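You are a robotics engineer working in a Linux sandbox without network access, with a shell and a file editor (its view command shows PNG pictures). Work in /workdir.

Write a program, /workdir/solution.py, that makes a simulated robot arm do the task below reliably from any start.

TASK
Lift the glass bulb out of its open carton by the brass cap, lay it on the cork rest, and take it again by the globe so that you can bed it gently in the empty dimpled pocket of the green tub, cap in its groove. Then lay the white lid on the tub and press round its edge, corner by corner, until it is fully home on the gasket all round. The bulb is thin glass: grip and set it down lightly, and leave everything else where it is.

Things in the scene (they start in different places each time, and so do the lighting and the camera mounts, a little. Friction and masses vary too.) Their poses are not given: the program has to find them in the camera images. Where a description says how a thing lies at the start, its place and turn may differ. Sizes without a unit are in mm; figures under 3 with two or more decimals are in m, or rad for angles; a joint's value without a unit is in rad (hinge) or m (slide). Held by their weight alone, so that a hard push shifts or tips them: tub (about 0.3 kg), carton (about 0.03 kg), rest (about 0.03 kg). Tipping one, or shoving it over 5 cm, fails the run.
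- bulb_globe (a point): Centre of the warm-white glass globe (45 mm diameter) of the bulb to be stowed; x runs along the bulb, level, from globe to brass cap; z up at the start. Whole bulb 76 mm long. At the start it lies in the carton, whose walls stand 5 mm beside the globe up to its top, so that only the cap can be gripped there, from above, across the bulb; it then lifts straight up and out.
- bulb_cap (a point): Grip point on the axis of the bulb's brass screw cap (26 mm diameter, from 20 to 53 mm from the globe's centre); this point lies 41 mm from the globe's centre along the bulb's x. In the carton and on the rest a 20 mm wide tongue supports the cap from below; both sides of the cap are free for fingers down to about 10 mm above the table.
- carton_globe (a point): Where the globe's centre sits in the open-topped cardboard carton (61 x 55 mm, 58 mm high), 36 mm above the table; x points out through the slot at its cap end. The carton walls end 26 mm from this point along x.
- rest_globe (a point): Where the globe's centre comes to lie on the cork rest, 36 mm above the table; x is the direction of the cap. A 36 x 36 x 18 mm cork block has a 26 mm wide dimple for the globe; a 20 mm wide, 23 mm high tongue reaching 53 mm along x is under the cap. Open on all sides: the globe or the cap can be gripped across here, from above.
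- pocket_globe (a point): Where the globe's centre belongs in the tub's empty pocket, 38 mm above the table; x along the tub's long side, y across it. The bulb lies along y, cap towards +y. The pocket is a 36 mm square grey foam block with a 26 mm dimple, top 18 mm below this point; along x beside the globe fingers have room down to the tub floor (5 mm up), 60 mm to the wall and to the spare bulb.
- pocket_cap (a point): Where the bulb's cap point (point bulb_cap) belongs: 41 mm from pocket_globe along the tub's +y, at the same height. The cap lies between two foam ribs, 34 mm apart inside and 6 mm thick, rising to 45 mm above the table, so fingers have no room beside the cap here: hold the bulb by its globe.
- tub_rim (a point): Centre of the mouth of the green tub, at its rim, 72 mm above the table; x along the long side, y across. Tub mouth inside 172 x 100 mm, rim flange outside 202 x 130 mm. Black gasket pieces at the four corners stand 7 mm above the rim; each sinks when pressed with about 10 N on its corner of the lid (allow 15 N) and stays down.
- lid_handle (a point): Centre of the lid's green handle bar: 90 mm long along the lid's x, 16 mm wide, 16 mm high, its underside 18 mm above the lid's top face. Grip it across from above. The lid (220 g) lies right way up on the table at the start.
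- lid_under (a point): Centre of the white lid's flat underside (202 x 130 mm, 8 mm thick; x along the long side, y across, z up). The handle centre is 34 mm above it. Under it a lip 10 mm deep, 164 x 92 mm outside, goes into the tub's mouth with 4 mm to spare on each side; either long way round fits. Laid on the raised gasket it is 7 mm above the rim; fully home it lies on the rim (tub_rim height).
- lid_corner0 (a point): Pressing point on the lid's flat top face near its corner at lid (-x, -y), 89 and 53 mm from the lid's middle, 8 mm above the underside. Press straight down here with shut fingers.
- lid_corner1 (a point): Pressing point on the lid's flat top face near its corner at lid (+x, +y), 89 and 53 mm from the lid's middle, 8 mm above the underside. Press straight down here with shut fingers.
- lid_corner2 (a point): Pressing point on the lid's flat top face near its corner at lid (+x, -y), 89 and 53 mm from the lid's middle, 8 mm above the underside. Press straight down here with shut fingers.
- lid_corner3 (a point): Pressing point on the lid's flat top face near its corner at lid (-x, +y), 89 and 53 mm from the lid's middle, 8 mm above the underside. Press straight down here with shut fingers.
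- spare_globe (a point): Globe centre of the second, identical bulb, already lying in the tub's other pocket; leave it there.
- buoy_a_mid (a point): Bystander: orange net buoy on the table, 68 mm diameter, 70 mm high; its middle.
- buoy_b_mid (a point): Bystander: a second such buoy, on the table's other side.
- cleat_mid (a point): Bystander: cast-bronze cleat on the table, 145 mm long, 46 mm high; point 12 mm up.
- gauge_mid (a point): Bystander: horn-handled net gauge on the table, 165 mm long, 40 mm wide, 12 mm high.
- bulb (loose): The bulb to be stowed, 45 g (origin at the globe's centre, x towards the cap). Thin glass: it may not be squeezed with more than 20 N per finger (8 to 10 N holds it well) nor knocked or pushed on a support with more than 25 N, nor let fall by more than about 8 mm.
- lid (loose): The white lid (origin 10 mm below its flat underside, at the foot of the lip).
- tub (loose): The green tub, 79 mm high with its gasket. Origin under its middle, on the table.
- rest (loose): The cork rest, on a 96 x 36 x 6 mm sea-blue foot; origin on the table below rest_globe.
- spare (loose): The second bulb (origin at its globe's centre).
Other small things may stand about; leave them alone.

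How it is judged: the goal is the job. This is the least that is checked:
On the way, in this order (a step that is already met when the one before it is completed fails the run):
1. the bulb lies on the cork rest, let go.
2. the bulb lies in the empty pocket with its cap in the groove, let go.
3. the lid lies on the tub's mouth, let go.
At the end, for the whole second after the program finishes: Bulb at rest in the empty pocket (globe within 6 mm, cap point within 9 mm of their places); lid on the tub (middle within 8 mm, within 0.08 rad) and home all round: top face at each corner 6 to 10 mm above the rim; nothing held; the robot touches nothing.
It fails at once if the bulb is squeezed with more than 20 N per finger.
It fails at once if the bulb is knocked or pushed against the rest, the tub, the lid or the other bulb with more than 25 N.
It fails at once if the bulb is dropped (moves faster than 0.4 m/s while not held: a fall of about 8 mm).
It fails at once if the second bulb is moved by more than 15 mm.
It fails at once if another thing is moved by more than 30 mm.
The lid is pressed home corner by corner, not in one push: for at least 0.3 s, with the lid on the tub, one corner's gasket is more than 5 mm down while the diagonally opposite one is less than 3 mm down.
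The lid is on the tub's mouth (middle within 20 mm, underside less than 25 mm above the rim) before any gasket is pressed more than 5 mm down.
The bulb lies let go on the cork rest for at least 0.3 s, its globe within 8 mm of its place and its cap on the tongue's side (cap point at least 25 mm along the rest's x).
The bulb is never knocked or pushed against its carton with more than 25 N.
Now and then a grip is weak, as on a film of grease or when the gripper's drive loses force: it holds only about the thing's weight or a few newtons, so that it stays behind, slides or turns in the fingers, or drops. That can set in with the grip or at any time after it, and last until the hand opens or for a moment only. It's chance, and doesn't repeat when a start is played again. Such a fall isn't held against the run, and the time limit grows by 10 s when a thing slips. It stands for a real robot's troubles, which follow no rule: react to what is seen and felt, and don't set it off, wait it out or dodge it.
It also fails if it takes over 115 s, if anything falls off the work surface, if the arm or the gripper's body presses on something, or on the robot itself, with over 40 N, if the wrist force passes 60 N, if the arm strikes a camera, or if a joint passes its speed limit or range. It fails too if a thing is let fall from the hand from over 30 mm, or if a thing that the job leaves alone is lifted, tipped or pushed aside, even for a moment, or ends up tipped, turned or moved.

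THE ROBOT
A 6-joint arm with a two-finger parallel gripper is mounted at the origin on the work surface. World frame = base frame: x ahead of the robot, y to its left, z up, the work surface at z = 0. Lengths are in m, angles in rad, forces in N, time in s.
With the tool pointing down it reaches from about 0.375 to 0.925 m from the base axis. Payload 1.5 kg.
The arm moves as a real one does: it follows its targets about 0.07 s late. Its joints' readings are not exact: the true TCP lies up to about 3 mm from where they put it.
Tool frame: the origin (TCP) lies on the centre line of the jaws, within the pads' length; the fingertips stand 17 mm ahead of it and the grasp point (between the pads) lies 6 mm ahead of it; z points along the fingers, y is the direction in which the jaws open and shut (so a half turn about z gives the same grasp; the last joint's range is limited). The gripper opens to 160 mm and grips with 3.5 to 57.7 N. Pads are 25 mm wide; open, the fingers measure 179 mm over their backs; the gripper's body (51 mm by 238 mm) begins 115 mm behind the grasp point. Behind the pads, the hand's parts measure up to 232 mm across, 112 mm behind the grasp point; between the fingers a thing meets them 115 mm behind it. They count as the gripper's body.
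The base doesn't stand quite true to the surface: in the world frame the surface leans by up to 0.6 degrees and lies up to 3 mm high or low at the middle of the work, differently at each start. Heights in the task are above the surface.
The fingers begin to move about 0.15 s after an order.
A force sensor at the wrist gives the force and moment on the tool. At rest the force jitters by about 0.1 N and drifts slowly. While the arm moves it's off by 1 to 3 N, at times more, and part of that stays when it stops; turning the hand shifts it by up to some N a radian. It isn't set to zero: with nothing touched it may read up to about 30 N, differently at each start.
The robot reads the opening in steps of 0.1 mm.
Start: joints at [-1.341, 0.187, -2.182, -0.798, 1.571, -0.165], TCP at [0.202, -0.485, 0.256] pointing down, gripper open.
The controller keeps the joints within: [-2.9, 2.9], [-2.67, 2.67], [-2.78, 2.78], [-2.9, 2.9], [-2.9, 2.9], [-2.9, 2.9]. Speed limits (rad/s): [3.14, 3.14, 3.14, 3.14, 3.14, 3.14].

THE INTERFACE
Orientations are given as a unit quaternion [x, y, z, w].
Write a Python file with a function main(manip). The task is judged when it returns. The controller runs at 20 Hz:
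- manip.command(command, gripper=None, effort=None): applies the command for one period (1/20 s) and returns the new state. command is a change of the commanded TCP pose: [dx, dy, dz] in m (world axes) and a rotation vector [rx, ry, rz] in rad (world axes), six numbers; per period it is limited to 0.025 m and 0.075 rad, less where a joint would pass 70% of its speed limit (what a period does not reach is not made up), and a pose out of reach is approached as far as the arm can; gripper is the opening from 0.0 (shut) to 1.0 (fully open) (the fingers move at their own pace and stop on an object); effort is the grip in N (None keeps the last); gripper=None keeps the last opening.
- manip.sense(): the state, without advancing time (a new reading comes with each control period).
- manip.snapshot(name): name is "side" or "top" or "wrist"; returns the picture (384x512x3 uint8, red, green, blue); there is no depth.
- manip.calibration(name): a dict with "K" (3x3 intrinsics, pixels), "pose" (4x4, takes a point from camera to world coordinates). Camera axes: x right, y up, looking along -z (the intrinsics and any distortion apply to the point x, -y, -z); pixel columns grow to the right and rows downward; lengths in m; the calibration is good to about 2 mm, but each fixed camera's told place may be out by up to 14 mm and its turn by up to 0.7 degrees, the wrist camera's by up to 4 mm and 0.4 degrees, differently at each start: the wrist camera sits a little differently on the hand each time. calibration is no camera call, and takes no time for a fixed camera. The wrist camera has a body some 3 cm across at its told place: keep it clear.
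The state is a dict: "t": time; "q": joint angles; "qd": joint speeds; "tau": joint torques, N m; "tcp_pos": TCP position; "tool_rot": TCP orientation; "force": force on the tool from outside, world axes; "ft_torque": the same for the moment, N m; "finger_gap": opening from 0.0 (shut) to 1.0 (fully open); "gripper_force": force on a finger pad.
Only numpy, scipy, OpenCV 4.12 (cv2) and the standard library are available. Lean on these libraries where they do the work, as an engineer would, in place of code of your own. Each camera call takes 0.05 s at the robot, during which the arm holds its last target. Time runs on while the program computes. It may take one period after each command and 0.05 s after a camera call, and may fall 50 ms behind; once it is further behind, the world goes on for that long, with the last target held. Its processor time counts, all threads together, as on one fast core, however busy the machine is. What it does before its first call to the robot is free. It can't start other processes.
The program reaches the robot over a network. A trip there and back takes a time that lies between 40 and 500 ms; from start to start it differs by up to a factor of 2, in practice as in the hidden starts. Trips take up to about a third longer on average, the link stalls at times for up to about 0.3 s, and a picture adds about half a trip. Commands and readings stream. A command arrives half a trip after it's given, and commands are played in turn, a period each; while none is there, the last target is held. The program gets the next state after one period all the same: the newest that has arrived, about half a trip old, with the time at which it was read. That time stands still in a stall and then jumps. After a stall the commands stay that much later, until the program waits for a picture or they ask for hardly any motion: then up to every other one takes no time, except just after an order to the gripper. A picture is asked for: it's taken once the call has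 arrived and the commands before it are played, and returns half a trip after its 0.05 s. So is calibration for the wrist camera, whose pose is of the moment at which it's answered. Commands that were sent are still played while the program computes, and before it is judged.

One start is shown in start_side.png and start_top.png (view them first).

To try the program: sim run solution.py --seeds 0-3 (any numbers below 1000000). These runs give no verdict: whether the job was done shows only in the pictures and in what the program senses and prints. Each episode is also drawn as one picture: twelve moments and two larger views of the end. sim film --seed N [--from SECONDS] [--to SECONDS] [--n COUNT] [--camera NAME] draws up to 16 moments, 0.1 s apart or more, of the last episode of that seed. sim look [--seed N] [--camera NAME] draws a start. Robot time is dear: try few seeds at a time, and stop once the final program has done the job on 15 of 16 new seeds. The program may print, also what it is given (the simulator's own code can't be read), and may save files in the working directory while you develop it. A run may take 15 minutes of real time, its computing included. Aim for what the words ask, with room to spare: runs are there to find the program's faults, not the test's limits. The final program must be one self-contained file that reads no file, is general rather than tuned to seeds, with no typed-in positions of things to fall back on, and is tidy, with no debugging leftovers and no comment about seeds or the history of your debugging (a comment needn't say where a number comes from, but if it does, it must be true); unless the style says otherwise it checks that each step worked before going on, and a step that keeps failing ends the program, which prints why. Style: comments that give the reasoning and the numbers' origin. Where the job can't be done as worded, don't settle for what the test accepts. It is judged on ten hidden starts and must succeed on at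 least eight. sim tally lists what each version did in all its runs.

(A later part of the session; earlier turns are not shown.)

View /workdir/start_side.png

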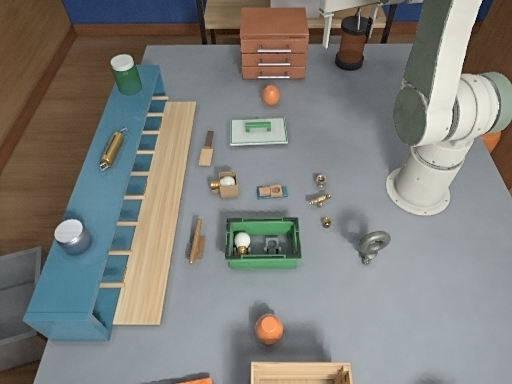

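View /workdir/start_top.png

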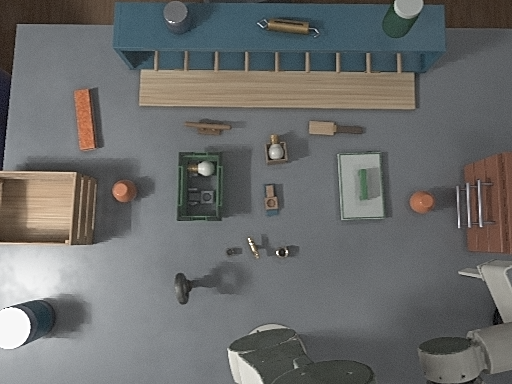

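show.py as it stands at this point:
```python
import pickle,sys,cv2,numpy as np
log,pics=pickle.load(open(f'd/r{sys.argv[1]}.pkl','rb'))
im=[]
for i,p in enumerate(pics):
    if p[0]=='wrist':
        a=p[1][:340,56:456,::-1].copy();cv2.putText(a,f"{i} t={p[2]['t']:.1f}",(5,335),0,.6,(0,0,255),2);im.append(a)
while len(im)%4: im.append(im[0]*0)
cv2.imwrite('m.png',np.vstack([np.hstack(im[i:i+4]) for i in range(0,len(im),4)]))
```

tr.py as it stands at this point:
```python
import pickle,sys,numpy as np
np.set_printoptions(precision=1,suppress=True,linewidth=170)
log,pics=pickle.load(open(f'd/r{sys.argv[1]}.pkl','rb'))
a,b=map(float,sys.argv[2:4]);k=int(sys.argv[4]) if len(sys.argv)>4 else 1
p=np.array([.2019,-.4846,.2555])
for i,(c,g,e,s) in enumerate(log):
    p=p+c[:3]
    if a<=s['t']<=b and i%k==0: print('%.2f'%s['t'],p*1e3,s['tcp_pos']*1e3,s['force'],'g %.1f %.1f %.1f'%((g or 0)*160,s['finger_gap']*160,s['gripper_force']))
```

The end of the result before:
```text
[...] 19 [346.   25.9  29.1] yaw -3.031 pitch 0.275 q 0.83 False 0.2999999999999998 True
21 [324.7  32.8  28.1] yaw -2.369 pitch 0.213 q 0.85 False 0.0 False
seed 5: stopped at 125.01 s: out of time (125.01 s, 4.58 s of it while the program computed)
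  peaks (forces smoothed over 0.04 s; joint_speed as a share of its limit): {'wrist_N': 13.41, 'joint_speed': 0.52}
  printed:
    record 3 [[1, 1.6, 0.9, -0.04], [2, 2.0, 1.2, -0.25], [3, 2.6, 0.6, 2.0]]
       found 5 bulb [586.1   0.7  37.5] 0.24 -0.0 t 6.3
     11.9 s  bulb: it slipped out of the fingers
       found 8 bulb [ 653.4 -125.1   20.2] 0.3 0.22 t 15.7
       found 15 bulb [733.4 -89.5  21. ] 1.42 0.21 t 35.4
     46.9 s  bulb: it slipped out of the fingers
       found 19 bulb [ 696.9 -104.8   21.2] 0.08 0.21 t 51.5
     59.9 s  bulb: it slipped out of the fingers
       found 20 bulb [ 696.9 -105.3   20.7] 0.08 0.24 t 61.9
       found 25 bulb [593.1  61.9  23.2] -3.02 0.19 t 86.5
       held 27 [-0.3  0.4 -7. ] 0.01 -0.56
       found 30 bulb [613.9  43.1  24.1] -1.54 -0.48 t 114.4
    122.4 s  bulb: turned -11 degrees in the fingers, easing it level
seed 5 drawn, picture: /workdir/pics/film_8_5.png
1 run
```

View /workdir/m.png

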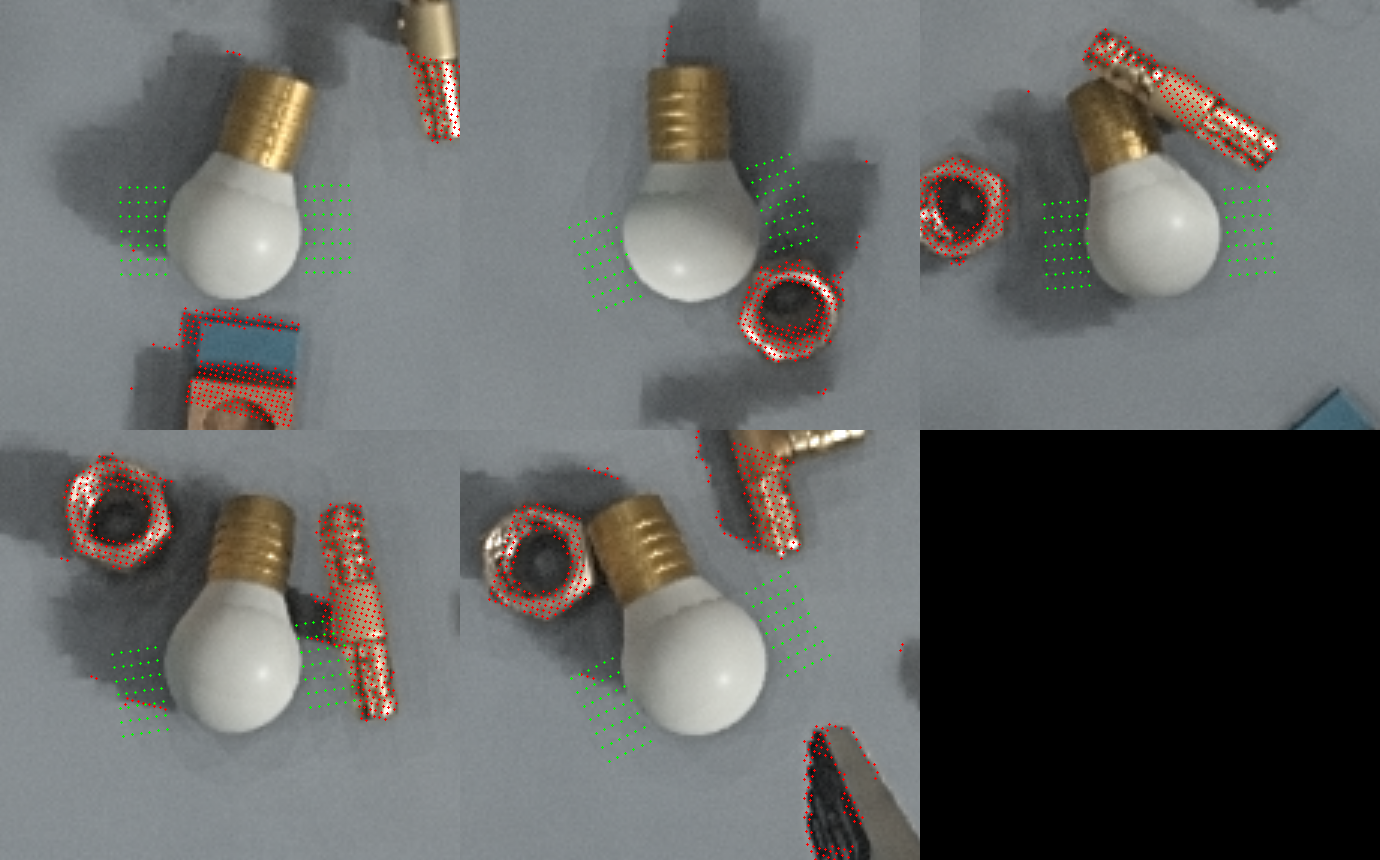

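```bash
cd /workdir; python3 show.py 3; python3 tr.py 3 21.5 29 3;  echo; python3 tr.py 3 57 60.2 2
```

View /workdir/m.png

```text
21.59 [665.9  65.5 143.9] [667.7  32.7 143.9] [  1.6 -16.5  -3.1] g 44.8 44.8 1.4
21.72 [664.6  79.1 143.9] [666.6  52.9 143.9] [  1.5 -16.4  -3.3] g 44.8 44.8 1.4
21.89 [663.8  86.1 143.9] [665.   74.1 144.1] [  1.8 -15.6  -3.1] g 40.0 44.8 1.4
22.03 [663.6  88.  142.2] [664.3  83.5 144.6] [  1.4 -16.3  -3.1] g 40.0 44.8 1.4
22.18 [663.6  88.1 128.8] [664.   87.5 144.7] [  1.8 -16.   -3.3] g 40.0 44.4 9.0
22.34 [663.6  88.1 113.8] [665.5  87.8 140.1] [  1.3 -16.2  -1.8] g 40.0 44.4 9.0
22.48 [663.6  88.1 110.9] [663.2  87.7 121.3] [  1.4 -16.4  -3.6] g 40.0 44.4 9.0
22.64 [663.6  88.1 110.9] [661.4  87.7 107.7] [  1.3 -16.3  -4.8] g 40.0 44.4 9.0
23.23 [663.6  88.1 110.9] [663.8  88.  111.2] [  1.6 -16.3  -3.6] g 40.0 44.4 9.0
23.38 [663.6  88.1 108.1] [663.8  88.  111.2] [  1.5 -16.3  -3.5] g 40.0 44.4 9.0
23.52 [663.6  88.1  99. ] [663.9  88.1 111. ] [  1.4 -16.2  -3.1] g 40.0 44.4 9.0
23.68 [663.6  88.1  84.8] [664.9  88.1 106.1] [  1.1 -16.4  -3.2] g 40.0 44.4 9.0
23.82 [663.6  88.1  69.2] [664.3  88.1  92.7] [  1.6 -16.1  -3.8] g 40.0 44.4 9.0
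23.98 [663.6  88.1  56.9] [663.4  88.   75.9] [  1.3 -16.6  -3.5] g 40.0 44.4 9.0
24.12 [663.6  88.1  50.7] [662.5  88.   60.8] [  1.9 -17.2  -3.9] g 40.0 44.4 9.0
24.27 [663.6  88.1  49.7] [662.7  88.   52.2] [  1.4 -16.4  -3.7] g 40.0 44.4 9.0
24.43 [663.6  88.1  49.7] [663.3  88.1  49.5] [  1.6 -16.1  -3.7] g 40.0 44.4 9.0
24.56 [663.6  88.1  49.7] [663.9  88.1  50. ] [  1.7 -16.4  -3.4] g 40.0 44.4 9.0
24.73 [663.5  87.8  49.6] [663.9  88.1  50. ] [  1.6 -16.6  -3.4] g 40.0 44.4 9.0
24.88 [663.5  87.8  49.2] [663.8  88.1  49.9] [  1.8 -16.3  -3.3] g 40.0 44.4 9.0
25.02 [663.5  87.8  48.8] [663.8  88.1  49.9] [  1.6 -16.3  -3.5] g 40.0 44.4 9.0
25.18 [663.5  87.8  48.5] [664.   88.1  49.8] [  1.9 -16.5  -3.5] g 40.0 44.4 9.0
25.32 [663.5  87.8  48.1] [663.8  88.1  49.1] [  1.7 -16.4  -3.5] g 40.0 44.4 9.0
25.47 [663.5  87.8  47.7] [663.7  88.1  48.5] [  1.8 -16.3  -3.5] g 40.0 44.4 9.0
25.62 [663.5  87.8  47.4] [663.5  88.1  48. ] [  1.5 -16.4  -3.4] g 40.0 44.4 9.0
25.77 [663.5  87.8  47. ] [663.5  88.1  47.6] [  1.8 -16.3  -3.3] g 40.0 44.4 9.0
25.92 [663.5  87.8  46.6] [663.4  88.1  47.2] [  1.5 -16.4  -3.4] g 40.0 44.4 9.0
26.07 [663.5  87.8  46.3] [663.4  87.9  46.8] [  1.5 -16.2  -3.3] g 40.0 44.4 9.0
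26.23 [663.5  87.8  45.9] [663.3  87.8  46.4] [  1.8 -16.3  -3.4] g 40.0 44.4 9.0
26.38 [663.5  87.8  45.5] [663.3  87.8  46. ] [  1.6 -16.3  -3.4] g 40.0 44.4 9.0
26.52 [663.5  87.8  45.2] [663.2  87.8  45.6] [  1.7 -16.2  -3.3] g 40.0 44.4 9.0
26.66 [663.5  87.8  44.8] [663.2  87.8  45.2] [  1.7 -16.3  -3.3] g 40.0 44.4 9.0
26.82 [663.5  87.8  44.4] [663.2  87.8  44.8] [  1.6 -16.4  -3. ] g 40.0 44.4 9.0
26.97 [663.5  87.8  44.1] [663.4  87.7  44.7] [  1.5 -16.4  -2.9] g 40.0 44.4 9.0
27.12 [663.5  87.8  43.7] [663.6  87.7  44.4] [  1.2 -16.6  -2.1] g 40.0 44.4 9.0
27.27 [663.5  87.8  44.1] [663.7  87.7  44.2] [  0.9 -16.5  -1.2] g 59.0 44.4 9.0
27.42 [663.5  87.8  44.1] [663.8  87.7  44.1] [  1.  -16.8  -0.9] g 59.0 44.4 9.0
27.57 [663.5  87.8  44.1] [663.4  87.9  43.7] [  1.5 -16.6  -3.3] g 59.0 53.5 0.0
27.73 [663.5  87.8  50.2] [663.6  87.8  43.9] [  1.7 -16.4  -3. ] g 59.0 58.8 0.1
27.86 [663.5  87.8  75.4] [663.2  87.8  43.8] [  1.9 -16.5  -3.4] g 59.0 59.0 0.1
28.02 [663.5  87.8 105.8] [661.7  87.8  56.9] [  1.2 -16.5  -3.8] g 59.0 59.0 0.0
28.15 [663.5  87.8 120.3] [663.4  87.9  84.3] [  1.7 -16.3  -2.8] g 59.0 59.0 0.0
28.32 [663.5  87.8 121. ] [665.   88.  118.5] [  1.9 -16.3  -1. ] g 85.0 59.0 0.0
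28.47 [663.4  87.9 122.7] [664.4  88.  123.4] [  1.7 -16.3  -2.6] g 85.0 59.0 0.0
28.62 [663.3  88.  126.7] [662.7  87.9 120.3] [  1.2 -16.5  -3.1] g 85.0 60.5 0.0
28.77 [663.3  88.1 130.1] [661.6  87.8 121.4] [  0.1 -16.7  -3.2] g 85.0 82.4 0.0
28.93 [663.2  88.2 130.9] [662.1  87.8 126.2] [  1.3 -17.4  -3.1] g 85.0 84.9 0.0

57.07 [ 740.5 -101.2   41.4] [ 740.5 -101.3   44.1] [  2.5 -16.8  -2.8] g 36.0 36.0 0.0
57.18 [ 740.5 -101.2   40.3] [ 740.5 -101.3   42.8] [  2.3 -17.   -2.4] g 36.0 36.0 0.0
57.27 [ 740.5 -101.2   39.2] [ 740.5 -101.3   41.8] [  2.4 -16.9  -2.6] g 36.0 36.0 0.0
57.38 [ 740.5 -101.2   38.1] [ 740.5 -101.3   40.6] [  2.2 -17.1  -2.7] g 36.0 36.0 0.0
57.46 [ 740.5 -101.2   36.9] [ 740.5 -101.2   39.7] [  2.3 -17.1  -2.4] g 36.0 36.0 0.0
57.57 [ 740.5 -101.2   35.8] [ 740.4 -101.2   38.4] [  2.2 -17.2  -2.4] g 36.0 36.0 0.0
57.67 [ 740.5 -101.2   34.7] [ 740.4 -101.2   37.2] [  2.2 -16.8  -2.4] g 36.0 36.0 0.0
57.77 [ 740.5 -101.2   33.6] [ 740.4 -101.2   36.2] [  2.3 -16.7  -2.2] g 36.0 36.0 0.0
57.88 [ 740.5 -101.2   32.5] [ 740.3 -101.2   34.9] [  2.6 -16.9  -2.7] g 36.0 36.0 0.0
57.98 [ 740.5 -101.2   31.4] [ 740.3 -101.2   33.8] [  2.3 -17.2  -2.5] g 36.0 36.0 0.0
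58.08 [ 740.5 -101.2   30.3] [ 740.2 -101.2   32.7] [  2.3 -17.1  -2.7] g 36.0 36.0 0.0
58.17 [ 740.5 -101.2   29.2] [ 740.2 -101.2   31.5] [  2.3 -17.1  -2.4] g 36.0 36.0 0.0
58.27 [ 740.5 -101.2   28.1] [ 740.1 -101.2   30.4] [  2.3 -16.9  -2.5] g 36.0 36.0 0.0
58.38 [ 740.5 -101.2   26.9] [ 740.2 -101.2   29.3] [  2.2 -16.9  -2.7] g 36.0 36.0 0.0
58.48 [ 740.5 -101.2   25.8] [ 740.4 -101.2   28.3] [  2.6 -17.   -2.7] g 36.0 36.0 0.0
58.57 [ 740.5 -101.2   25.3] [ 740.4 -101.2   27.4] [  2.2 -17.   -2.6] g 34.0 36.0 0.0
58.68 [ 740.5 -101.2   25.3] [ 740.4 -101.2   26. ] [  2.4 -16.8  -2.4] g 30.0 36.0 0.0
58.76 [ 740.5 -101.2   25.3] [ 740.4 -101.2   25.2] [  2.1 -17.1  -2.5] g 26.0 36.0 0.0
58.88 [ 740.5 -101.2   25.3] [ 740.3 -101.2   25. ] [  2.2 -17.3  -2.3] g 22.0 35.0 0.0
58.98 [ 740.5 -101.2   25.3] [ 740.6 -101.3   25.2] [  2.3 -17.3  -2.4] g 21.0 31.5 0.0
59.08 [ 740.5 -101.2   25.3] [ 740.5 -101.3   25.1] [  2.1 -17.   -2.6] g 21.0 27.6 0.0
59.13 [ 740.5 -101.2   25.3] [ 740.6 -101.3   25.2] [  2.2 -17.2  -2.4] g 21.0 25.7 9.0
59.27 [ 740.5 -101.2   26.4] [ 740.5 -101.3   25.2] [  2.3 -17.1  -2.3] g 21.0 25.7 9.0
59.37 [ 740.5 -101.2   30.8] [ 740.5 -101.3   25.2] [  2.3 -17.   -2.5] g 21.0 25.9 1.1
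59.47 [ 740.5 -101.2   35.6] [ 740.5 -101.3   25.2] [  2.3 -17.2  -2.6] g 21.0 25.9 1.0
59.58 [ 740.5 -101.2   37.3] [ 740.2 -101.2   26.1] [  2.3 -16.8  -3.3] g 21.0 25.9 1.0
59.67 [ 740.5 -101.2   37.3] [ 740.7 -101.3   31.7] [  2.1 -17.   -2.7] g 21.0 25.9 1.0
59.77 [ 740.5 -101.2   37.3] [ 742.4 -101.7   38.3] [  2.1 -17.2  -1.5] g 21.0 22.0 0.0
59.86 [ 740.5 -101.2   37.3] [ 742.4 -101.7   39.7] [  2.3 -16.8  -1.9] g 41.0 21.2 0.0
59.97 [ 740.5 -101.2   39.2] [ 740.7 -101.3   38.1] [  1.8 -16.9  -2.8] g 41.0 21.0 0.0
60.08 [ 740.5 -101.2   49.2] [ 740.7 -101.3   37.9] [  2.3 -16.8  -2.6] g 41.0 21.0 0.0
60.17 [ 740.5 -101.2   68.3] [ 740.1 -101.2   37.7] [  3.1 -17.1  -2.9] g 41.0 32.1 0.0
```

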